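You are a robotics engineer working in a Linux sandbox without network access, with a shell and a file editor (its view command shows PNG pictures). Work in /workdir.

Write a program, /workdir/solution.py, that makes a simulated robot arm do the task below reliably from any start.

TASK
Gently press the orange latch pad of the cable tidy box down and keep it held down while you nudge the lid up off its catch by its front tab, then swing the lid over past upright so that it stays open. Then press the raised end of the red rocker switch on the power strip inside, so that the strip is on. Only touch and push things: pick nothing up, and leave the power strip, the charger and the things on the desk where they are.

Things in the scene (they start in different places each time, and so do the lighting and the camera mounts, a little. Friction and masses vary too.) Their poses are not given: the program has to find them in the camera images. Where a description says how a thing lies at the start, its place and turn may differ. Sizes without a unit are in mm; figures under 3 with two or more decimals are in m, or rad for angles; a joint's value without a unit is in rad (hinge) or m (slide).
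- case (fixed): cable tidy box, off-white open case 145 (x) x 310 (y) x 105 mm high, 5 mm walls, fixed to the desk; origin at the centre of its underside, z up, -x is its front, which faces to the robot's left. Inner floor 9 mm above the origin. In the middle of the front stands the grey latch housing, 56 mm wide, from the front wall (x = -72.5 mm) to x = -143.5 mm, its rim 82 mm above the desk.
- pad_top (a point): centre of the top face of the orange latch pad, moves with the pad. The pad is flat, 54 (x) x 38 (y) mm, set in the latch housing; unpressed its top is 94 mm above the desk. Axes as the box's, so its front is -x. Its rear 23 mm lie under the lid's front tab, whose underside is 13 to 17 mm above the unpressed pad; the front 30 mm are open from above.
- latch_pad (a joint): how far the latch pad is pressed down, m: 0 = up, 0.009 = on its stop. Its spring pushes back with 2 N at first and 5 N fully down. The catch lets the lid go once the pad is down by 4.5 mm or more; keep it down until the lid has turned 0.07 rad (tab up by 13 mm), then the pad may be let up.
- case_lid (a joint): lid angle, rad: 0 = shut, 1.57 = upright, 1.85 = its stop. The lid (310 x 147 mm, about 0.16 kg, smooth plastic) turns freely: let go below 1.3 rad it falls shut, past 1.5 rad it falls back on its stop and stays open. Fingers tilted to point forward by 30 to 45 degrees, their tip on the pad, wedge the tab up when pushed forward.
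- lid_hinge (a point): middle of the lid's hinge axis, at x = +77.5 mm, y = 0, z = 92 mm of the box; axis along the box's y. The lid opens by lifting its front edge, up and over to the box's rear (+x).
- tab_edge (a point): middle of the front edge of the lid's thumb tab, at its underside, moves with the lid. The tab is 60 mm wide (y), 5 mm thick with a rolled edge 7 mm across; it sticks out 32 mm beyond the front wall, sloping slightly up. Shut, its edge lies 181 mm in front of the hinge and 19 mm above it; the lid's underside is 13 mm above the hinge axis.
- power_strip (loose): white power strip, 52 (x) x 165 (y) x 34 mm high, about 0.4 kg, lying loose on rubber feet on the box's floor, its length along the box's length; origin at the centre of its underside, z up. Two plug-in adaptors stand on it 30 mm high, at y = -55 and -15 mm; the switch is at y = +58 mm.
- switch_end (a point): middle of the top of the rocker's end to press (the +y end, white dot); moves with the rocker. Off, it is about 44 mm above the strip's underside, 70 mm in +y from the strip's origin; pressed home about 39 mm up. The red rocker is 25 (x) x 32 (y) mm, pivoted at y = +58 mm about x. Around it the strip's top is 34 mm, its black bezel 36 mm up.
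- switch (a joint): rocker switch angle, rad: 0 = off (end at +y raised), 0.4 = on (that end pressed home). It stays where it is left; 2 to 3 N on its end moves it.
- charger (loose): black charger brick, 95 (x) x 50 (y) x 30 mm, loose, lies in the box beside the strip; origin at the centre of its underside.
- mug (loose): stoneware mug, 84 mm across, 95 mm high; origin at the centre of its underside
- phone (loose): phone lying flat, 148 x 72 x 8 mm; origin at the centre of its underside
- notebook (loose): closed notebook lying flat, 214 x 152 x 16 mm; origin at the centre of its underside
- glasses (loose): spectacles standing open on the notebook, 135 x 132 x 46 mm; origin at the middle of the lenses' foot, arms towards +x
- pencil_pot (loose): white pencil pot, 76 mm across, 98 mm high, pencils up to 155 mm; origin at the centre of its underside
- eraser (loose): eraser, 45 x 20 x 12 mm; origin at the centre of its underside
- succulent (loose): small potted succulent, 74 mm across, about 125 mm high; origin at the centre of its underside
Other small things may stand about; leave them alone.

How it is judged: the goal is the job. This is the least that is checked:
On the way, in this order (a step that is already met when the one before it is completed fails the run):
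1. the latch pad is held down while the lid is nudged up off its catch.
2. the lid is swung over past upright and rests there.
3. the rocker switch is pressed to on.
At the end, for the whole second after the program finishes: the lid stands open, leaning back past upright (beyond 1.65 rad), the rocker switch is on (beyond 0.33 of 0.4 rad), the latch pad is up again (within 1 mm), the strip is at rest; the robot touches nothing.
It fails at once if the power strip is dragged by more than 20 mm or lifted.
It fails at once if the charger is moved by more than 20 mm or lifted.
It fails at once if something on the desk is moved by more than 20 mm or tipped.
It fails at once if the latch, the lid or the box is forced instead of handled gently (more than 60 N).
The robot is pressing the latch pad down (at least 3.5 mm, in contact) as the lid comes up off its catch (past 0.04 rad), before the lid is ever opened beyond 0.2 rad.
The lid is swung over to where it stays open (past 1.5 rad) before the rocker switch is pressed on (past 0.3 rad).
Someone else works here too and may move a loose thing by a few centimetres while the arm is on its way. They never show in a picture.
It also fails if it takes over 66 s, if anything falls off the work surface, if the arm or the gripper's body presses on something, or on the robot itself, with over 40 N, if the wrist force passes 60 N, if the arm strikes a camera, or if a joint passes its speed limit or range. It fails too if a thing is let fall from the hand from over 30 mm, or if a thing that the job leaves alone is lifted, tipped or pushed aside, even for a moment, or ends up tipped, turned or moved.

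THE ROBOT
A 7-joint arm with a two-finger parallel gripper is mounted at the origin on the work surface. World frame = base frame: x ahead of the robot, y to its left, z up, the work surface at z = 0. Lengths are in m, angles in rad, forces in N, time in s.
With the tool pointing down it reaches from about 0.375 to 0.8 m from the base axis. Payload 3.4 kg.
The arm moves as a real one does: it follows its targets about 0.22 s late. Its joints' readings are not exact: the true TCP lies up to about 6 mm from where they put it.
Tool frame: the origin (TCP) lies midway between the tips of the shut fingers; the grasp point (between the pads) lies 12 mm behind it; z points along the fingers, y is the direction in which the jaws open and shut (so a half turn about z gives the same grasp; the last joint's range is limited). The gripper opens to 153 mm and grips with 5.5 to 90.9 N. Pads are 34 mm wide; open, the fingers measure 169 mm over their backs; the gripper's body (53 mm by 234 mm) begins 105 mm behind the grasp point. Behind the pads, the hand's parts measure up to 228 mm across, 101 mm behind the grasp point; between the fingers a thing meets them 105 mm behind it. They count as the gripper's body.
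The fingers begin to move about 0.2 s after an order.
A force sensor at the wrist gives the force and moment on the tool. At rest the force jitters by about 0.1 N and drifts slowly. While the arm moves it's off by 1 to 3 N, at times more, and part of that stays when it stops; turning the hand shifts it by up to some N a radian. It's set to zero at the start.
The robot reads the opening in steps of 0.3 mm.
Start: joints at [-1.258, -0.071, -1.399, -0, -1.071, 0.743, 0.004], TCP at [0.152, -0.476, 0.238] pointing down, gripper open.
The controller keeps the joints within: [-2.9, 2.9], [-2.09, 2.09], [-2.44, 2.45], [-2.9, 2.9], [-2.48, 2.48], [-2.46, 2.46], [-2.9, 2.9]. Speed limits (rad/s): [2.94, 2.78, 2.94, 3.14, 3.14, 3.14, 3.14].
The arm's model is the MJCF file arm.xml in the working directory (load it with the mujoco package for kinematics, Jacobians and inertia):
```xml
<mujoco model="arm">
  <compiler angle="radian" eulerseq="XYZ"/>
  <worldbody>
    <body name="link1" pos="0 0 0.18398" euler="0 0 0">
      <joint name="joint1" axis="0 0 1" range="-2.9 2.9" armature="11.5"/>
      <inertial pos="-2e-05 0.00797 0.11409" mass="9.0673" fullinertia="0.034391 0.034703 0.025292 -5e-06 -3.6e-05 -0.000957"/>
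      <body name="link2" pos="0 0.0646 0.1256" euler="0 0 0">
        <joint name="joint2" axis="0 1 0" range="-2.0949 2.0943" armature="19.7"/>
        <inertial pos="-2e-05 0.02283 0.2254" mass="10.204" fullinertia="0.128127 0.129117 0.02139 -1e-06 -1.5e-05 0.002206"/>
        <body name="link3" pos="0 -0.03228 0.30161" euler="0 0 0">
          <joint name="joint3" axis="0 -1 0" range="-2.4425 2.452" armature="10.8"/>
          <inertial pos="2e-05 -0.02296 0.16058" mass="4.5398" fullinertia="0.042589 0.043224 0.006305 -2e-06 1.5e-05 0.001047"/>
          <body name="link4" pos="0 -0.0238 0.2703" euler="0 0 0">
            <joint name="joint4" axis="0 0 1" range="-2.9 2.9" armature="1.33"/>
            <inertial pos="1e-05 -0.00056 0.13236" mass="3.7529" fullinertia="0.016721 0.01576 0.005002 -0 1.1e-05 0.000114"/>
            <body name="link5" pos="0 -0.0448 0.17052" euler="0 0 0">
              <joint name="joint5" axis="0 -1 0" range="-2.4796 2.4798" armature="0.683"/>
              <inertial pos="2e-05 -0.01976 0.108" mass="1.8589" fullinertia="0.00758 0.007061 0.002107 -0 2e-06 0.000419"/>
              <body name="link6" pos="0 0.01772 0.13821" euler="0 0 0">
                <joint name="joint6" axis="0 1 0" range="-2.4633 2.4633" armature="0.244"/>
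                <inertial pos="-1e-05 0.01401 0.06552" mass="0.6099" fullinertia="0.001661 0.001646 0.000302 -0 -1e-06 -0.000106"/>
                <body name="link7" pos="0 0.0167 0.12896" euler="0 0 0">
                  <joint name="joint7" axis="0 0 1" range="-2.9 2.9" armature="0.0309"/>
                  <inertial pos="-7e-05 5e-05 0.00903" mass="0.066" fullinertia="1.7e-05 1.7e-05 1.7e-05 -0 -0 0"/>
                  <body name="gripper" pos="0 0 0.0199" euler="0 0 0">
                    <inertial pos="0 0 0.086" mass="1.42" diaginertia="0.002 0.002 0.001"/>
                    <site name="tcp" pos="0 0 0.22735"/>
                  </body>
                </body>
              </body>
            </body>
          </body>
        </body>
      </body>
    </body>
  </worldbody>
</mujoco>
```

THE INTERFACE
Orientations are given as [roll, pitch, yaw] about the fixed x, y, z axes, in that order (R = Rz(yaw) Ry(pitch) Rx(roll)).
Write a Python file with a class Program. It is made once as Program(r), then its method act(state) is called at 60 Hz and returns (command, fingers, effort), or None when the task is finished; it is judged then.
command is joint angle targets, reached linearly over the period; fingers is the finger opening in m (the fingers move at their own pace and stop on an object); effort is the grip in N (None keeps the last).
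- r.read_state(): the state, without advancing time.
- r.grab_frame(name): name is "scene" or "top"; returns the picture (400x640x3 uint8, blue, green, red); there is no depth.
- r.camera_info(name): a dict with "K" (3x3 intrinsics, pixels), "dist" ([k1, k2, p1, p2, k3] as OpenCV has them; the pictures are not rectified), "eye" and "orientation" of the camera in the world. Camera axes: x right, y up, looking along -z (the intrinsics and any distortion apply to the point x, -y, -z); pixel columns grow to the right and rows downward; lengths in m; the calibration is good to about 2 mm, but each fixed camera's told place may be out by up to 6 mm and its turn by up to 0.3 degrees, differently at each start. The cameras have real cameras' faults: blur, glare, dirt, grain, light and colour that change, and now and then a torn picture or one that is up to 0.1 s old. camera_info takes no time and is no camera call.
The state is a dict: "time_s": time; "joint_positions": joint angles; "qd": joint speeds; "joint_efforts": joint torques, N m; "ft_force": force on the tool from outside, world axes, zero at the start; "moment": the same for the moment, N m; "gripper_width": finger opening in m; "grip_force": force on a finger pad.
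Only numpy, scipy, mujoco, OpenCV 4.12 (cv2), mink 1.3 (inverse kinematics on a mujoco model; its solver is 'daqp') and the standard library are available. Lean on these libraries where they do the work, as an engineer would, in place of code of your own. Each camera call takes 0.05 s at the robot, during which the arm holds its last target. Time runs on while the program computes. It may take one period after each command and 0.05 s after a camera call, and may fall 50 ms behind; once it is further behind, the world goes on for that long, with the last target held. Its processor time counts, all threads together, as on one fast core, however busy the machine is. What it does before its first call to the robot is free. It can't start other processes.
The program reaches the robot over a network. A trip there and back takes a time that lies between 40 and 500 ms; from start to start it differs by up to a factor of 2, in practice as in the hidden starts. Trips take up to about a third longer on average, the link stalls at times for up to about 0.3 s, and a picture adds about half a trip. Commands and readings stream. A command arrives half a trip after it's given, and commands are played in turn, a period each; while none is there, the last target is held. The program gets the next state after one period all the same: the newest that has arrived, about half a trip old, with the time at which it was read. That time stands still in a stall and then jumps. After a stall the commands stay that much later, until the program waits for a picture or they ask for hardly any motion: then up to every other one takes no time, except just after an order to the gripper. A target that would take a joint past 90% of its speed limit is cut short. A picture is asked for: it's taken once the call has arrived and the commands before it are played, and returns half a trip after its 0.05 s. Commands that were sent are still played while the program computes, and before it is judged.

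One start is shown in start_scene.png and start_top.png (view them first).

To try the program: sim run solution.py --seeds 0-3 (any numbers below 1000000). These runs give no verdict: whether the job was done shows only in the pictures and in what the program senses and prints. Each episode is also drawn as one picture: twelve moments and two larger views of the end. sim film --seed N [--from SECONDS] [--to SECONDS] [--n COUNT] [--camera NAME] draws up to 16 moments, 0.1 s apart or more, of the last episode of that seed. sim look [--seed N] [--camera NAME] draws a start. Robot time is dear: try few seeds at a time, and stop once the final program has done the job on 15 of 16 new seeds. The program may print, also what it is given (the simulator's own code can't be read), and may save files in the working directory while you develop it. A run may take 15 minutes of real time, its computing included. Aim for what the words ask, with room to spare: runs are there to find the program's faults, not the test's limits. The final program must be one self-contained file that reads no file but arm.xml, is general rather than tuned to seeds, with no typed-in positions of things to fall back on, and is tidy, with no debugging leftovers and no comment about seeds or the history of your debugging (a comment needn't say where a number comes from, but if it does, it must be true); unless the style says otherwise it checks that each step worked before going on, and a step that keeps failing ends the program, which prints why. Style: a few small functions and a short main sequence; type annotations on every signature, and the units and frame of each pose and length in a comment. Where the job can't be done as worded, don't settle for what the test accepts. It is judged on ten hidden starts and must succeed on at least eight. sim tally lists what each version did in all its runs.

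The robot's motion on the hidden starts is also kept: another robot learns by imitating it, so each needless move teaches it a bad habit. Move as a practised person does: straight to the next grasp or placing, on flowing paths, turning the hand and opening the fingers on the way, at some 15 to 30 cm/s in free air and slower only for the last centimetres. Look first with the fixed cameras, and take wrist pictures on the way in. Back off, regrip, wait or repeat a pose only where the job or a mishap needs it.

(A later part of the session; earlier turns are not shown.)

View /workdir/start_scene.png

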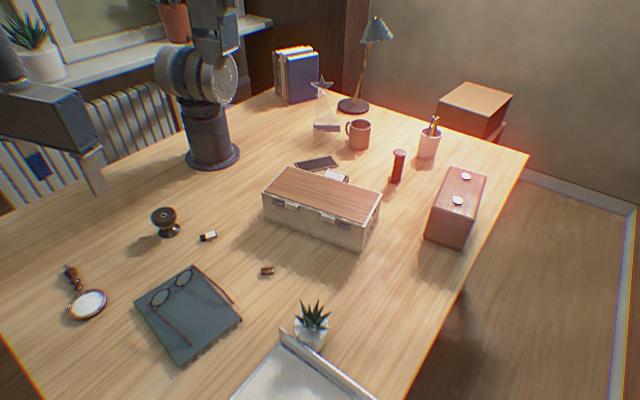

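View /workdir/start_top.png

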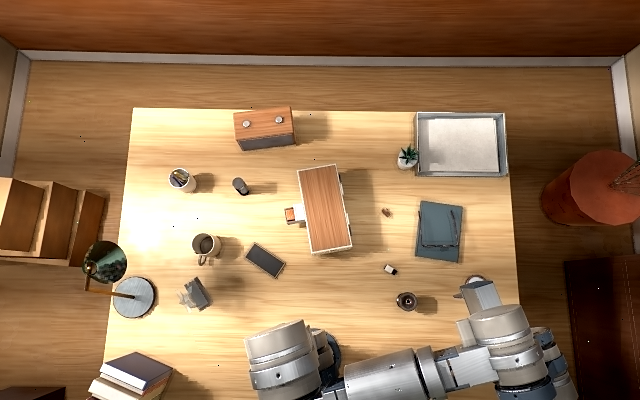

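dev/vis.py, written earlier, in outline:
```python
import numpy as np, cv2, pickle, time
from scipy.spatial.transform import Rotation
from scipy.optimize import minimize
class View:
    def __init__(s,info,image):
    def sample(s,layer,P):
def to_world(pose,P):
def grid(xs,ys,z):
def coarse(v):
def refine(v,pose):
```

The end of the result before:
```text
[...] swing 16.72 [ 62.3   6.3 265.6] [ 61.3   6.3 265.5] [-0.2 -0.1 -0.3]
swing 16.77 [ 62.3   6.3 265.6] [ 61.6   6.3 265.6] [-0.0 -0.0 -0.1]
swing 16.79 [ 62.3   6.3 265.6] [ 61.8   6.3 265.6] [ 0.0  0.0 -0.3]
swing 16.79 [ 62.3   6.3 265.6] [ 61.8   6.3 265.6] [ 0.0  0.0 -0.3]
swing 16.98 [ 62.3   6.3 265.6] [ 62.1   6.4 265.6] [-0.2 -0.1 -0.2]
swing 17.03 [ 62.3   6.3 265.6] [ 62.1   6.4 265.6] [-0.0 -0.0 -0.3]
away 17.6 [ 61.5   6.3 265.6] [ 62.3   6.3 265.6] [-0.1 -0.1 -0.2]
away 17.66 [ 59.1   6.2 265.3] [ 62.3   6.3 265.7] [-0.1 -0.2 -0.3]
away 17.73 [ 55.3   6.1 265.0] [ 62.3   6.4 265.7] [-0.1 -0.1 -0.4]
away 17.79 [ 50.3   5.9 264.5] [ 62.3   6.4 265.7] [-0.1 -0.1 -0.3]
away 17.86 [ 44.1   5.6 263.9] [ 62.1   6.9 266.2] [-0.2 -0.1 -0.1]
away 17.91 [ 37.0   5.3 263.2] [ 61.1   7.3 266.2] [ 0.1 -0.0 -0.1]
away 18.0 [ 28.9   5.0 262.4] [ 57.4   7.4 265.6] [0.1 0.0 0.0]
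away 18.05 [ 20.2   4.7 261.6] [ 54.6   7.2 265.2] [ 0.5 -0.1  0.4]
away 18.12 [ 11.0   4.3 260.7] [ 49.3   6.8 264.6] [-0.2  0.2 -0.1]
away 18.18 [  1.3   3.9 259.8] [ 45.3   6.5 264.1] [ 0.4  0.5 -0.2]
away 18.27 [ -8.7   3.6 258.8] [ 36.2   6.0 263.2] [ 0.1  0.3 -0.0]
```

```bash
cd /workdir; python - <<'E'
import pickle,glob,cv2,numpy as np
info,box,ims,log=pickle.load(open(glob.glob('data/e1_*')[0],'rb'))
R=lambda a:cv2.resize(a,None,fx=3,fy=3,interpolation=cv2.INTER_CUBIC)
cv2.imwrite('pics/z.png',np.vstack([np.hstack([R(i[1][130:300,240:400]) for i in ims[1:]]),np.hstack([R(i[2][80:250,220:380]) for i in ims[1:]])]))
cv2.imwrite('pics/y.png',cv2.resize(ims[-1][1][150:280,280:400],None,fx=8,fy=8,interpolation=cv2.INTER_CUBIC))
E
```

View /workdir/pics/z.png

View /workdir/pics/y.png

View /workdir/pics/film_7_2.png

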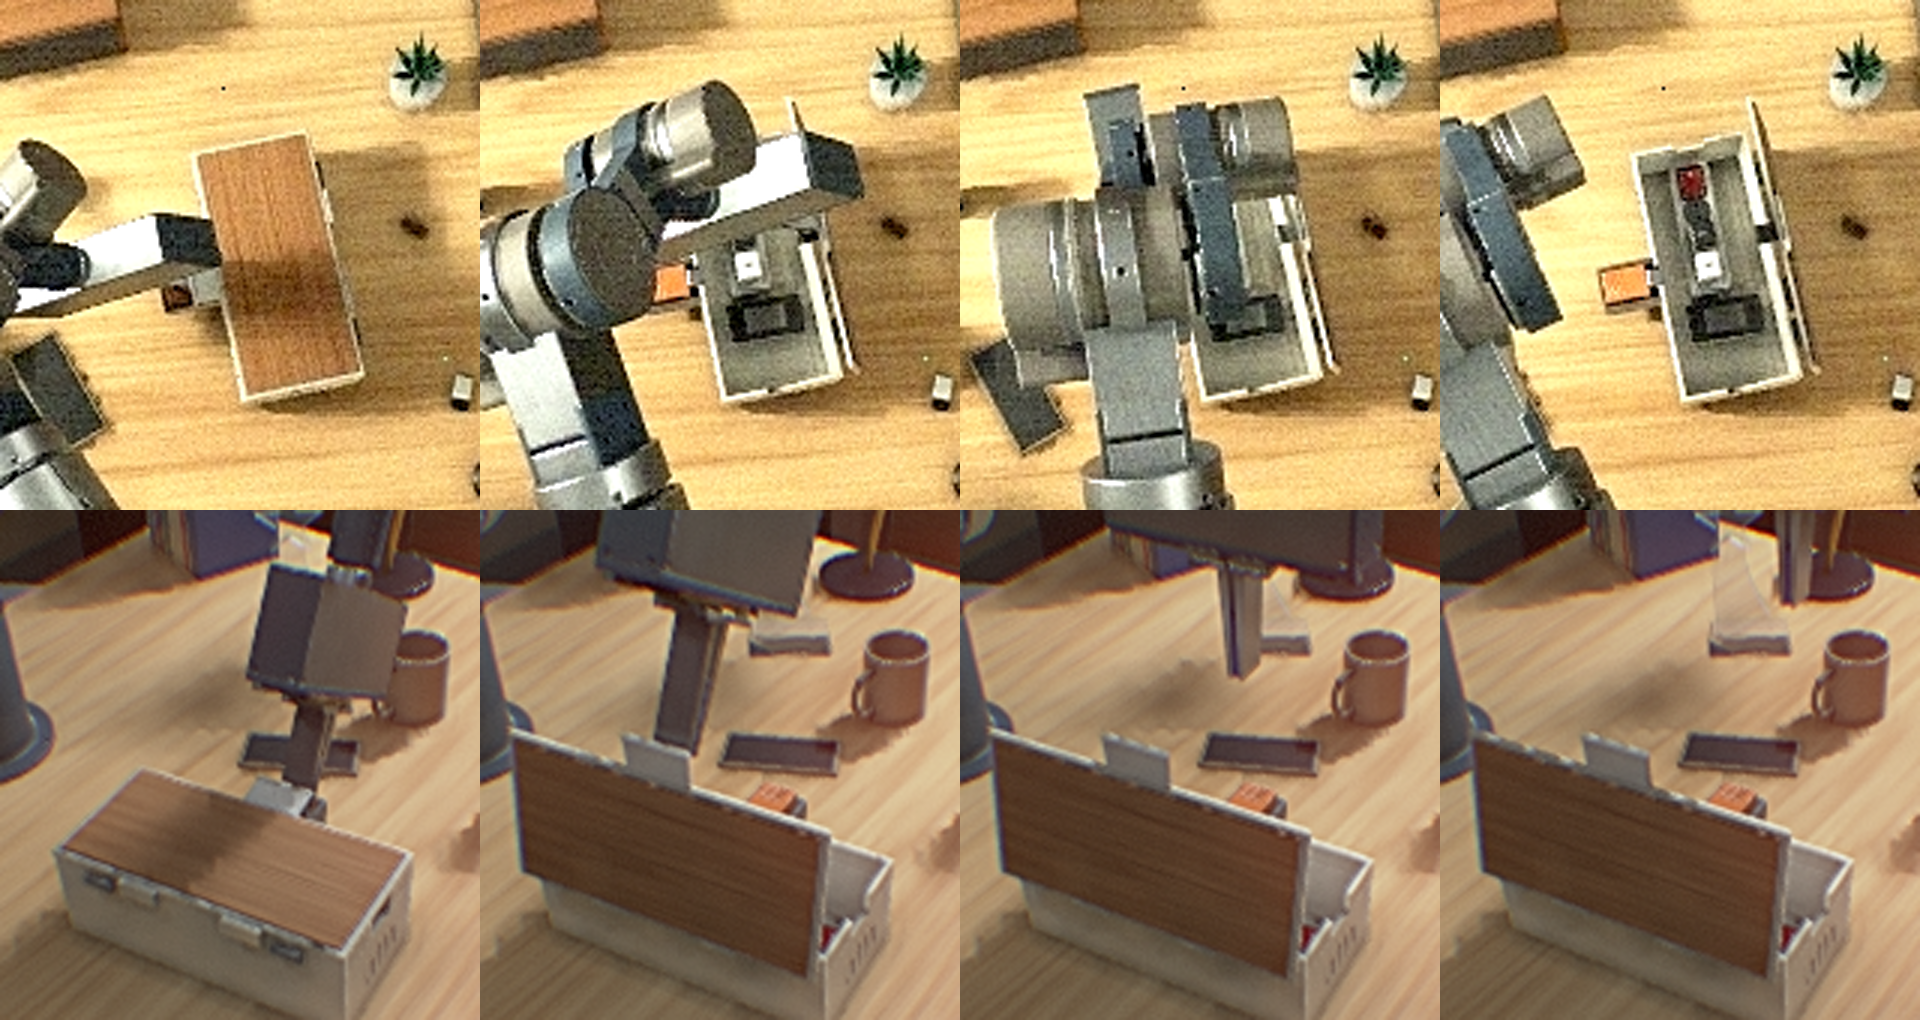

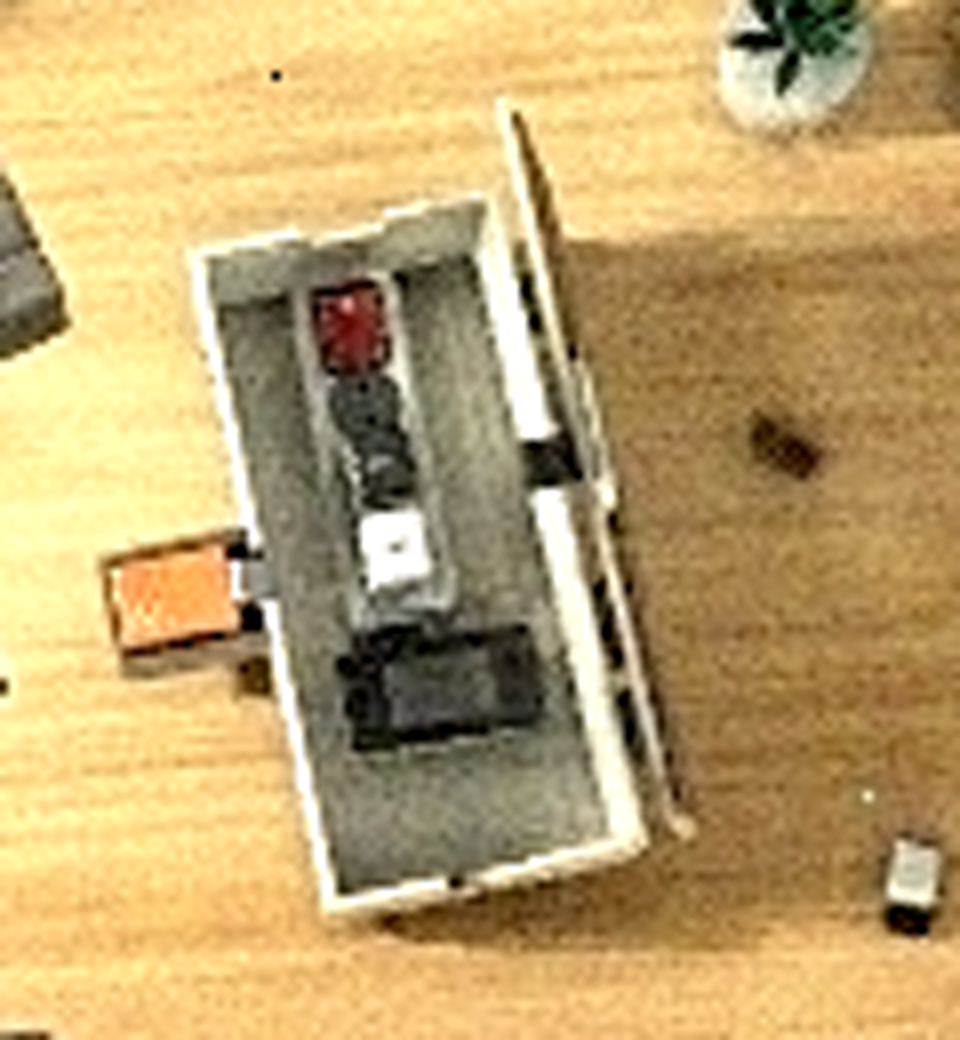

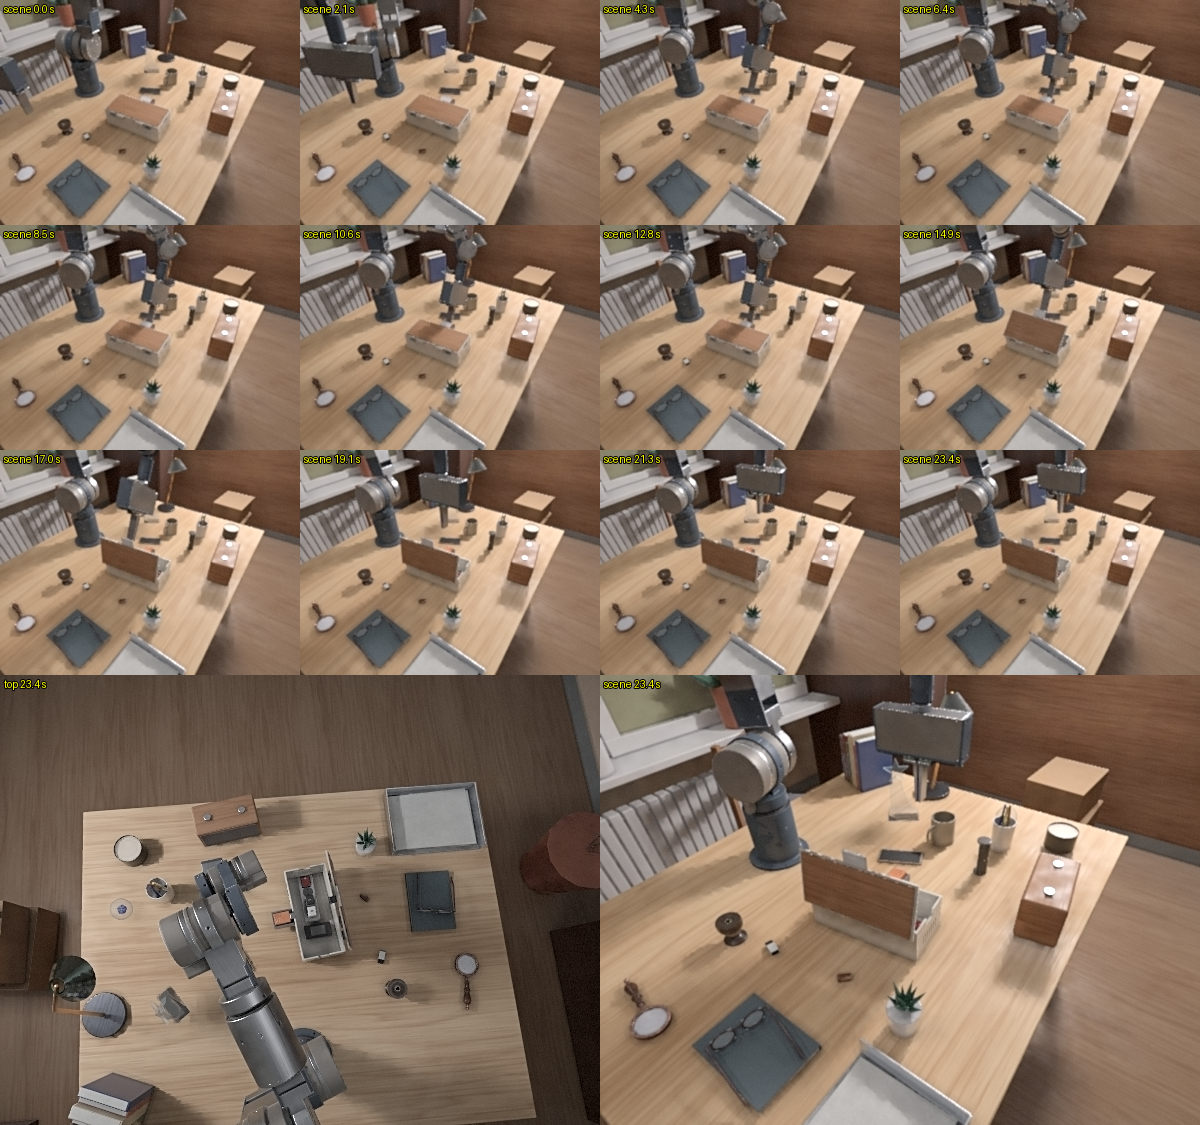

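```bash
cd /workdir; python - <<'E'
import sys; sys.path.insert(0,'dev')
from vis import *
import glob
info,box,ims,log=pickle.load(open(glob.glob('data/e1_*')[0],'rb'))
v=View(info['top'],ims[0][1]); p=refine(v,box)[0]
v=View(info['top'],ims[-1][1]); o=[]
for z in(.0505,.105):
    im=v.sample(v.image,to_world(p,grid(np.arange(-.15,.15,.0003),np.arange(-.18,.18,.0003),z))).clip(0,255).astype('u1')
    for y in(-.15,-.1,-.05,0,.05,.1,.15): im[::5,int((y+.18)/.0003)]=(255,0,0)
    for x in(-.0675,0,.0675): im[int((x+.15)/.0003),::5]=(255,0,0)
    o.append(im[:800])
cv2.imwrite('pics/z.png',np.vstack(o))
E
```

View /workdir/pics/z.png

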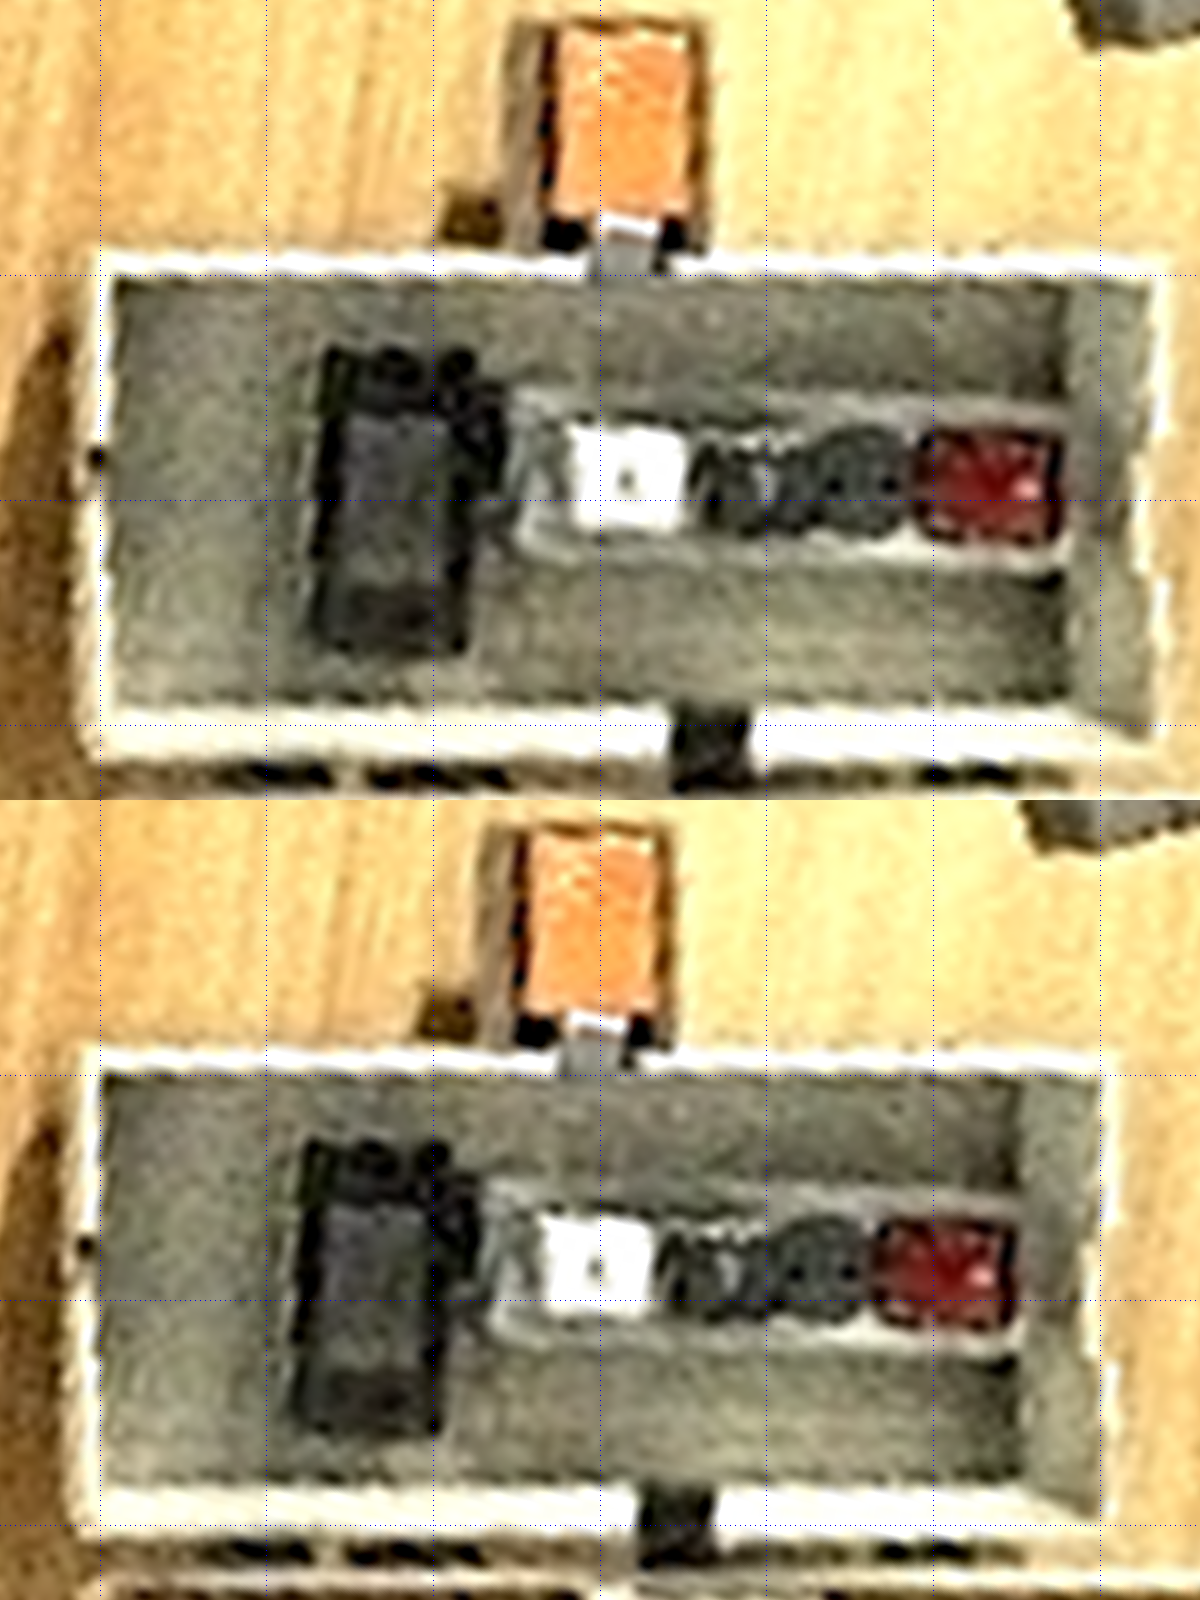

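```bash
cd /workdir; cat > solution.py <<'E'
"""Unlatch and open the cable tidy box, then switch on the power strip inside it.

Lengths are in m, angles in rad, forces in N and times in s. The box frame has its origin at
the centre of the box's underside, +x towards the hinge, y along its length and z up.

The fingers grip the lid's tab too well to wedge it up by sliding. So they work like a thumb
and a forefinger: the rear one holds the pad down while the jaws part and the front one
carries the tab up.
"""
from collections import deque
from typing import Any, Callable, Generator, NamedTuple, Optional

import cv2
import mink
import mujoco
import numpy as np
from scipy.interpolate import BPoly
from scipy.optimize import minimize
from scipy.spatial.transform import Rotation

Array = np.ndarray
Command = tuple[Array, float, float]  # joint targets (rad), finger opening (m), grip (N)
Steps = Generator[Command, None, Any]

PERIOD = 1 / 60  # s
TRIES = 3
X, Y, Z = np.eye(3)

# The box, m, box frame.
PANEL_HALF = np.array([0.0685, 0.150])  # half size of the wooden panel on the shut lid
PANEL_Z = 0.111
INNER_HALF = np.array([0.0675, 0.150])  # half size of the inside
RIM_Z = 0.105
HINGE = np.array([0.0775, 0.0, 0.092])
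PAD_SPOT = np.array([-0.126, 0.0, 0.094])  # on the pad, where the rear fingertip lands
PAD_DEPTH = 0.007  # how far the pad is held down
TAB_LIFT = 0.0155  # how far the front finger rises while the pad is held
ROCKER_SIZE = np.array([0.025, 0.032])
ROCKER_Z = 0.0505  # top of the rocker at its pivot
ROCKER_ARM = 0.012  # from the pivot to the dot on the end to press
ROCKER_SLOPE = 0.2  # rad, of its top, when on and (the other way) when off

# The hand. Directions and orientations are in the box frame.
FINGER = 0.008  # m, thickness of one finger
GRIP = 25.0  # N
LEAN = np.radians(33)  # of the fingers at the latch; more would lower the hand among the things
ALONG = np.array([np.sin(LEAN), 0.0, -np.cos(LEAN)])  # where the fingers point at the latch
ACROSS = np.array([np.cos(LEAN), 0.0, np.sin(LEAN)])  # from the rear finger to the front one
AT_LATCH = Rotation.from_matrix(np.column_stack([-Y, -ACROSS, ALONG]))
UPRIGHT = Rotation.from_rotvec(np.pi * X)  # pointing down, jaws along the box's length
CRUISE = 0.28  # m/s in free air
BUMP = 10.0  # N, a force that stops any move


class StepFailed(Exception):
    """A step did not work; the message says why."""


class Pose(NamedTuple):
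    tcp: Array  # m, box frame
    turn: Rotation  # of the tool, box frame
    width: float  # m, finger opening


# ---------------------------------------------------------------------------------- seeing
# A placement is the box's [x (m), y (m), yaw (rad)] in the world.

def to_world(placement: Array, points: Array) -> Array:
    """Points (m) from the box frame to the world."""
    return points @ Rotation.from_rotvec(placement[2] * Z).as_matrix().T + placement * (X + Y)


def plane(half: Array, step: float, z: float) -> Array:
    """A centred grid of points (m) at height z; rows run along x and columns along y."""
    xs, ys = (step * np.arange(-n, n + 1) for n in np.round(half / step).astype(int))
    return np.stack(np.meshgrid(xs, ys, [z], indexing="ij"), axis=-1)[:, :, 0]


class View:
    """A fresh picture from a fixed camera, to be read at points of the world."""

    def __init__(self, robot: Any, name: str) -> None:
        self.info = robot.camera_info(name)
        self.axes = Rotation.from_euler("xyz", self.info["orientation"]).as_matrix()
        self.bgr = robot.grab_frame(name).astype(np.float32)
        blue, green, red = cv2.split(np.log(self.bgr + 20))
        self.whiteness = blue - 0.4 * red
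        self.redness = red - green

    def read(self, layer: Array, points: Array) -> Array:
        """The layer's values at a 2-D array of points (m, world)."""
        seen = (points - self.info["eye"]) @ self.axes
        xy = seen[..., :2] / seen[..., 2:] * [-1, 1]
        xy *= 1 + self.info["dist"][0] * np.sum(xy**2, axis=-1, keepdims=True)
        pixels = xy * np.diag(self.info["K"])[:2] + self.info["K"][:2, 2]
        return cv2.remap(layer, pixels.astype(np.float32), None, cv2.INTER_CUBIC,
                         borderMode=cv2.BORDER_REPLICATE)


def match_lid(view: View, around: Array, reach: float, turn: float) -> tuple[float, Array]:
    """Search within reach (m) and turn (rad) of a placement for the shut lid's white border.

    Returns the best match's score (about 0 to 1) and its placement.
    """
    step = 0.004  # m
    half = step * np.ceil(PANEL_HALF / step + 3)  # m
    outside = np.max(np.abs(plane(half, step, 0.0)[..., :2]) - PANEL_HALF, axis=-1) / step
    template = (outside * np.exp(-outside**2 / 2)).astype(np.float32)
    template /= np.abs(template).sum()
    area, centres = plane(half + reach, step, PANEL_Z), plane(np.full(2, reach), step, 0.0)
    matches = []
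    for yaw in np.linspace(-turn, turn, 1 + int(turn / 0.02)):
        placement = around + yaw * Z
        image = view.read(view.whiteness, to_world(placement, area))
        image -= cv2.GaussianBlur(image, (0, 0), 2)
        image /= np.sqrt(cv2.GaussianBlur(image**2, (0, 0), 3) + 1e-4)
        _, score, _, (col, row) = cv2.minMaxLoc(cv2.matchTemplate(image, template, cv2.TM_CCORR))
        matches.append((score, to_world(placement, centres[row, col]) + placement[2] * Z))
    return max(matches, key=lambda match: match[0])


def refine_lid(view: View, placement: Array) -> Array:
    """The nearby placement that lays the panel's outline on the wood-to-white edge."""
    run = np.linspace(-0.9, 0.9, 60)
    sides = [np.column_stack(side) for end in (-np.ones(60), np.ones(60))
             for side in ((end, run), (run, end))]
    outlines = np.array([np.vstack(sides) * (PANEL_HALF + gap) for gap in (-0.0025, 0.0025)])
    outlines = np.insert(outlines, 2, PANEL_Z, axis=-1)  # m, box frame

    def cost(guess: Array) -> float:
        wood, border = view.read(view.whiteness, to_world(guess, outlines))
        return float(np.mean(wood - border))

    simplex = placement + np.vstack([np.zeros(3), np.diag([0.003, 0.003, 0.02])])
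    return minimize(cost, placement, method="Nelder-Mead", options={"initial_simplex": simplex}).x


def find_box(robot: Any) -> tuple[Array, Array]:
    """The box's placement averaged over both cameras, and as the top camera alone has it."""
    ahead = np.array([0.58, 0.0, -np.pi / 2])  # middle of the arm's reach, front to the left
    for _ in range(TRIES):
        views = [View(robot, name) for name in ("top", "scene")]
        best, rough = max((match_lid(view, ahead, 0.26, 1.0) for view in views),
                          key=lambda match: match[0])
        if best > 0.5:
            matches = [match_lid(view, rough, 0.024, 0.0) for view in views]
            fits = [refine_lid(view, placement)
                    for view, (score, placement) in zip(views, matches) if score > 0.3]
            return np.mean(fits, axis=0), fits[0]
    raise StepFailed("the box's lid is not to be seen")


def find_rocker(view: View, placement: Array) -> Optional[Array]:
    """The middle of the red rocker's top (m, box frame), or None if it is not to be seen."""
    step = 0.001  # m
    area = plane(INNER_HALF, step, ROCKER_Z)
    redness = view.read(view.redness, to_world(placement, area))
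    size = np.round(ROCKER_SIZE[::-1] / step).astype(int) | 1
    contrast = cv2.blur(redness, tuple(size)) - cv2.blur(redness, tuple(size + 20))
    _, score, _, (col, row) = cv2.minMaxLoc(cv2.GaussianBlur(contrast, (0, 0), 2))
    return area[row, col] if score > 0.08 else None


# ---------------------------------------------------------------------------------- moving

class Arm:
    """Moves the hand in the box frame and feels what it touches."""

    def __init__(self, model: mujoco.MjModel, state: dict, placement: Array) -> None:
        self.origin = placement * (X + Y)  # of the box frame, m, world
        self.axes = Rotation.from_rotvec(placement[2] * Z)
        self.target = mink.Configuration(model, state["joint_positions"])
        self.actual = mink.Configuration(model, state["joint_positions"])
        self.task = mink.FrameTask("tcp", "site", 1.0, 0.3, lm_damping=1.0)
        self.forces: deque[Array] = deque(maxlen=36)  # N, box frame, newest last
        self.speed = 0.0  # m/s, of the TCP at the end of the last move
        self.sense(state)
        self.pose = self.felt  # the last one commanded

    def sense(self, state: dict) -> None:
        self.actual.update(state["joint_positions"])
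        tool = self.actual.get_transform_frame_to_world("tcp", "site")
        self.felt = Pose(self.axes.inv().apply(tool.translation() - self.origin),
                         self.axes.inv() * Rotation.from_matrix(tool.rotation().as_matrix()),
                         state["gripper_width"])
        self.forces.append(self.axes.inv().apply(state["ft_force"]))

    def force(self) -> Array:
        """The smoothed force on the tool (N, box frame)."""
        return np.mean(list(self.forces)[-3:], axis=0)

    def shift_frame(self, offset: Array) -> None:
        """Move the box frame by offset (m, box frame); the hand stays where it is."""
        self.origin = self.origin + self.axes.apply(offset)
        self.pose = self.pose._replace(tcp=self.pose.tcp - offset)
        self.felt = self.felt._replace(tcp=self.felt.tcp - offset)

    def command(self, pose: Pose) -> Command:
        self.pose = pose
        self.task.set_target(mink.SE3.from_rotation_and_translation(
            mink.SO3.from_matrix((self.axes * pose.turn).as_matrix()),
            self.origin + self.axes.apply(pose.tcp)))
        for _ in range(2):
            velocity = mink.solve_ik(self.target, [self.task], PERIOD, "daqp", damping=1e-4)
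            self.target.integrate_inplace(velocity, PERIOD)
        return self.target.q, pose.width, GRIP

    def follow(self, path: Callable[[float], Pose], speed: float, end_speed: float = 0.0,
               limit: float = BUMP) -> Steps:
        """Run along path(0..1) at speed (m/s); fail if the force passes limit (N)."""
        knots = np.linspace(0, 1, 61)
        spans = np.linalg.norm(np.diff([path(u).tcp for u in knots], axis=0), axis=1)  # m
        done = np.cumsum(spans) - spans / 2
        left = spans.sum() - done
        ramp = 4.4 * speed  # m/s^2, twice the acceleration
        speeds = np.sqrt(np.minimum(self.speed**2 + ramp * done, end_speed**2 + ramp * left))
        speeds = np.minimum(speeds, np.minimum(speed, end_speed + 4 * left) if end_speed else speed)
        times = np.append(0.0, np.cumsum(spans / speeds))
        self.speed = 0.0
        for time in np.linspace(0, times[-1], 2 + int(times[-1] / PERIOD))[1:]:
            yield self.command(path(np.interp(time, times, knots)))
            if np.linalg.norm(self.force()) > limit:
                self.pose = self.pose._replace(tcp=self.felt.tcp, turn=self.felt.turn)
                raise StepFailed("the hand met something in its way")
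        self.speed = end_speed

    def glide(self, points: list[Array], turn: Rotation, end_speed: float = 0.0,
              limit: float = BUMP) -> Steps:
        """Run along a Bezier curve (m, box frame), turning and shutting the hand on the way."""
        start = self.pose
        curve = BPoly(np.array([start.tcp, *points])[:, None], [0, 1])
        twist = (turn * start.turn.inv()).as_rotvec()

        def path(u: float) -> Pose:
            share = np.sin(np.pi / 2 * min(u / 0.85, 1.0))**2
            return Pose(curve(u), Rotation.from_rotvec(share * twist) * start.turn,
                        start.width * (1 - share))

        yield from self.follow(path, CRUISE, end_speed, limit)

    def probe(self, direction: Array, speed: float, reach: float, rise: float) -> Steps:
        """Creep along direction (box frame) until the opposing force rises by rise (N).

        Returns the TCP there (m, box frame), or None if nothing is met within reach (m).
        The target is never let run far ahead of the hand, so a stalled link does no harm.
        """
        start, gone, lead = self.pose, 0.0, 0.45 * speed  # m
        self.speed = 0.0
        for _ in range(int((reach / speed + 2.0) / PERIOD)):
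            reached = (self.felt.tcp - start.tcp) @ direction
            gone = min(max(gone, min(gone + speed * PERIOD, reached + lead)), reach)
            yield self.command(start._replace(tcp=start.tcp + gone * direction))
            if (np.median(self.forces, axis=0) - self.force()) @ direction > rise:
                past = (self.felt.tcp - start.tcp) @ direction
                return start.tcp + past * direction
        return None


# ------------------------------------------------------------------------------- the steps

def press_pad(arm: Arm) -> Steps:
    """Bring the rear fingertip down on the pad, and correct the box frame's height by it."""
    touch = PAD_SPOT + FINGER * ACROSS  # TCP, m, box frame
    above = touch - 0.012 * ALONG
    midway = (arm.pose.tcp + above) / 2
    outward = 0.25 * np.linalg.norm(above - arm.pose.tcp) * (Y + 0.5 * Z)  # clears base and lid
    yield from arm.glide([midway + outward, above - 0.12 * ALONG, above], AT_LATCH, 0.018)
    contact = yield from arm.probe(ALONG, 0.018, 0.022, 1.6)
    if contact is None or contact[2] > touch[2] + 0.009:
        arm.shift_frame((0.008 if contact is None else -0.008) * X)
        raise StepFailed("the fingertip missed the latch pad")
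    arm.shift_frame((contact[2] - touch[2]) * Z)
    held = contact - (contact[2] - touch[2]) * Z + PAD_DEPTH / np.cos(LEAN) * ALONG
    start = arm.pose
    arm.speed = 0.018
    yield from arm.follow(lambda u: start._replace(tcp=start.tcp + u * (held - start.tcp)), 0.018)


def nudge_lid(arm: Arm) -> Steps:
    """Slide along the pad to the tab, then part the jaws so that the front finger lifts it."""
    contact = yield from arm.probe(X, 0.008, 0.026, 4.5)
    if contact is None:
        raise StepFailed("the fingers did not meet the lid's tab")

    def path(u: float) -> Pose:
        width = u * TAB_LIFT / np.sin(LEAN)
        return Pose(contact + u * TAB_LIFT * (Z + 0.1 * X) - width / 2 * ACROSS, AT_LATCH, width)

    yield from arm.follow(path, 0.016, limit=35.0)
    if arm.force()[2] < 0.5:
        raise StepFailed("the catch did not let the lid go")


def swing_lid(arm: Arm) -> Steps:
    """Carry the tab round the hinge on the front fingertip until the lid is upright."""
    start = arm.pose
    spoke = start.tcp + (FINGER + start.width / 2) * ACROSS - HINGE  # to that tip, m, box frame
    sweep = 1.65 - np.arctan2(spoke[2], -spoke[0])  # rad

    def path(u: float) -> Pose:
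        tip = HINGE + (1 - 0.03 * u) * Rotation.from_rotvec(u * sweep * Y).apply(spoke)
        width = start.width * np.interp(u, [0.2, 0.7], [1.0, 0.0])
        return Pose(tip - (FINGER + width / 2) * ACROSS, AT_LATCH, width)

    yield from arm.follow(path, 0.16)


def press_rocker(arm: Arm, rocker: Array) -> Steps:
    """Press the rocker (m, box frame) home, the fingertips' face sloping as it does when on."""
    side = np.sign(rocker[1])  # the end to press is the one nearer to an end wall
    tilt = Rotation.from_rotvec(-side * ROCKER_SLOPE * X)
    room = INNER_HALF[1] - abs(rocker[1]) - (RIM_Z - ROCKER_Z) * np.tan(ROCKER_SLOPE)  # m
    lever = min(ROCKER_ARM, (room + 0.003) / 2)  # m, from the pivot to the tips' low edge
    touch = rocker + lever * (side * Y + ROCKER_SLOPE * Z) - side * FINGER * tilt.apply(Y)
    above = touch + 0.006 * Z
    yield from arm.glide([above + 0.17 * Z, above + 0.10 * Z, above], tilt * UPRIGHT, 0.008)
    contact = yield from arm.probe(-Z, 0.008, 0.019, 6.0)
    if contact is None:
        raise StepFailed("the fingertips missed the rocker")
    arm.pose = arm.pose._replace(tcp=contact)


def clear_view(arm: Arm, eye: Array, via: list[Array]) -> Steps:
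    """Draw the hand back over the box's front, out of the sight of the camera at eye (m, world).

    via holds the curve's control points (m, box frame).
    """
    inside = np.array([-0.05, 0.09, ROCKER_Z])  # m, box frame
    sight = arm.axes.inv().apply(eye - arm.origin) - inside
    spot = inside + sight * 0.14 / sight[2] - 0.04 * X
    yield from arm.glide([*via, spot], Rotation.from_rotvec(-0.5 * Y) * UPRIGHT, limit=30.0)


class Program:
    def __init__(self, r: Any) -> None:
        self.robot = r
        self.arm: Optional[Arm] = None
        self.model = mujoco.MjModel.from_xml_path("arm.xml")
        self.steps = self.run()

    def act(self, state: dict) -> Optional[Command]:
        if self.arm is not None:
            self.arm.sense(state)
        try:
            return next(self.steps, None)
        except StepFailed as failure:
            print(f"Giving up: {failure}.")
            return None

    def run(self) -> Steps:
        placement, seen_from_top = find_box(self.robot)
        arm = self.arm = Arm(self.model, self.robot.read_state(), placement)
        eye = self.robot.camera_info("top")["eye"]
        yield from press_pad(arm)
        yield from nudge_lid(arm)
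        yield from swing_lid(arm)
        yield from clear_view(arm, eye, [])
        rocker = find_rocker(View(self.robot, "top"), seen_from_top)
        print(placement, seen_from_top, rocker, arm.origin)
        yield from press_rocker(arm, rocker)
        yield from clear_view(arm, eye, [arm.pose.tcp + 0.10 * Z, arm.pose.tcp + 0.16 * Z])
        View(self.robot, "top"); View(self.robot, "scene")
E
cat > dev/hook.py <<'E'

import pickle, time as _t
class _R:
    def __init__(s,r): s.r=r; s.ims=[]
    def __getattr__(s,n): return getattr(s.r,n)
    def grab_frame(s,n):
        im=s.r.grab_frame(n); s.ims.append((n,im)); return im
_P=Program
class Program(_P):
    def __init__(s,r):
        super().__init__(_R(r)); s.log=[]
    def act(s,st):
        c=super().act(st); g=s.steps; tag=[]
        while g is not None and hasattr(g,'gi_code'): tag.append(g.gi_code.co_name); g=g.gi_yieldfrom
        a=s.arm
        if a: s.log.append(('/'.join(tag[-3:]),st['time_s'],a.pose.tcp,a.felt.tcp,a.forces[-1],a.pose.width,a.felt.width,st['joint_positions'],a.origin,st['grip_force']))
        if c is None:
            info={n:s.robot.camera_info(n) for n in('top','scene')}
            n='%.4f'%info['top']['eye'][0]; print('log',n)
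            pickle.dump((info,s.robot.ims,s.log),open(f'/workdir/data/r_{n}.pkl','wb'))
        return c
E
cat > dev/pl.py <<'E'
import sys,pickle,numpy as np,re
np.set_printoptions(precision=1,suppress=True,linewidth=170,floatmode='fixed')
info,ims,log=pickle.load(open(f'data/r_{sys.argv[1]}.pkl','rb')); k=int(sys.argv[3]) if len(sys.argv)>3 else 5
for i in range(k,len(log),k):
    l=log[i]
    if re.search(sys.argv[2],l[0]): print(l[0][4:],'%.2f'%l[1],l[2]*1e3,l[3]*1e3,np.mean([x[4] for x in log[i-k+1:i+1]],0),'%.1f %.1f g%.1f'%(l[5]*1e3,l[6]*1e3,l[9]))
E
cat solution.py dev/hook.py > dev/t.py; sim run dev/t.py --seeds 2
```

```text
seed 2: ran (18.99 s, 0.33 s of it while the program computed)
  peaks (forces smoothed over 0.04 s; joint_speed as a share of its limit): {'wrist_N': 21.31, 'joint_speed': 0.86}
  printed:
    [ 0.48563839 -0.07725767 -1.44518496] [ 0.49043563 -0.07846054 -1.44526232] [-0.004   0.119   0.0505] [ 0.48563839 -0.07725767 -0.00085437]
    log 0.2359
seed 2 drawn, picture: /workdir/pics/film_8_2.png
1 run
```

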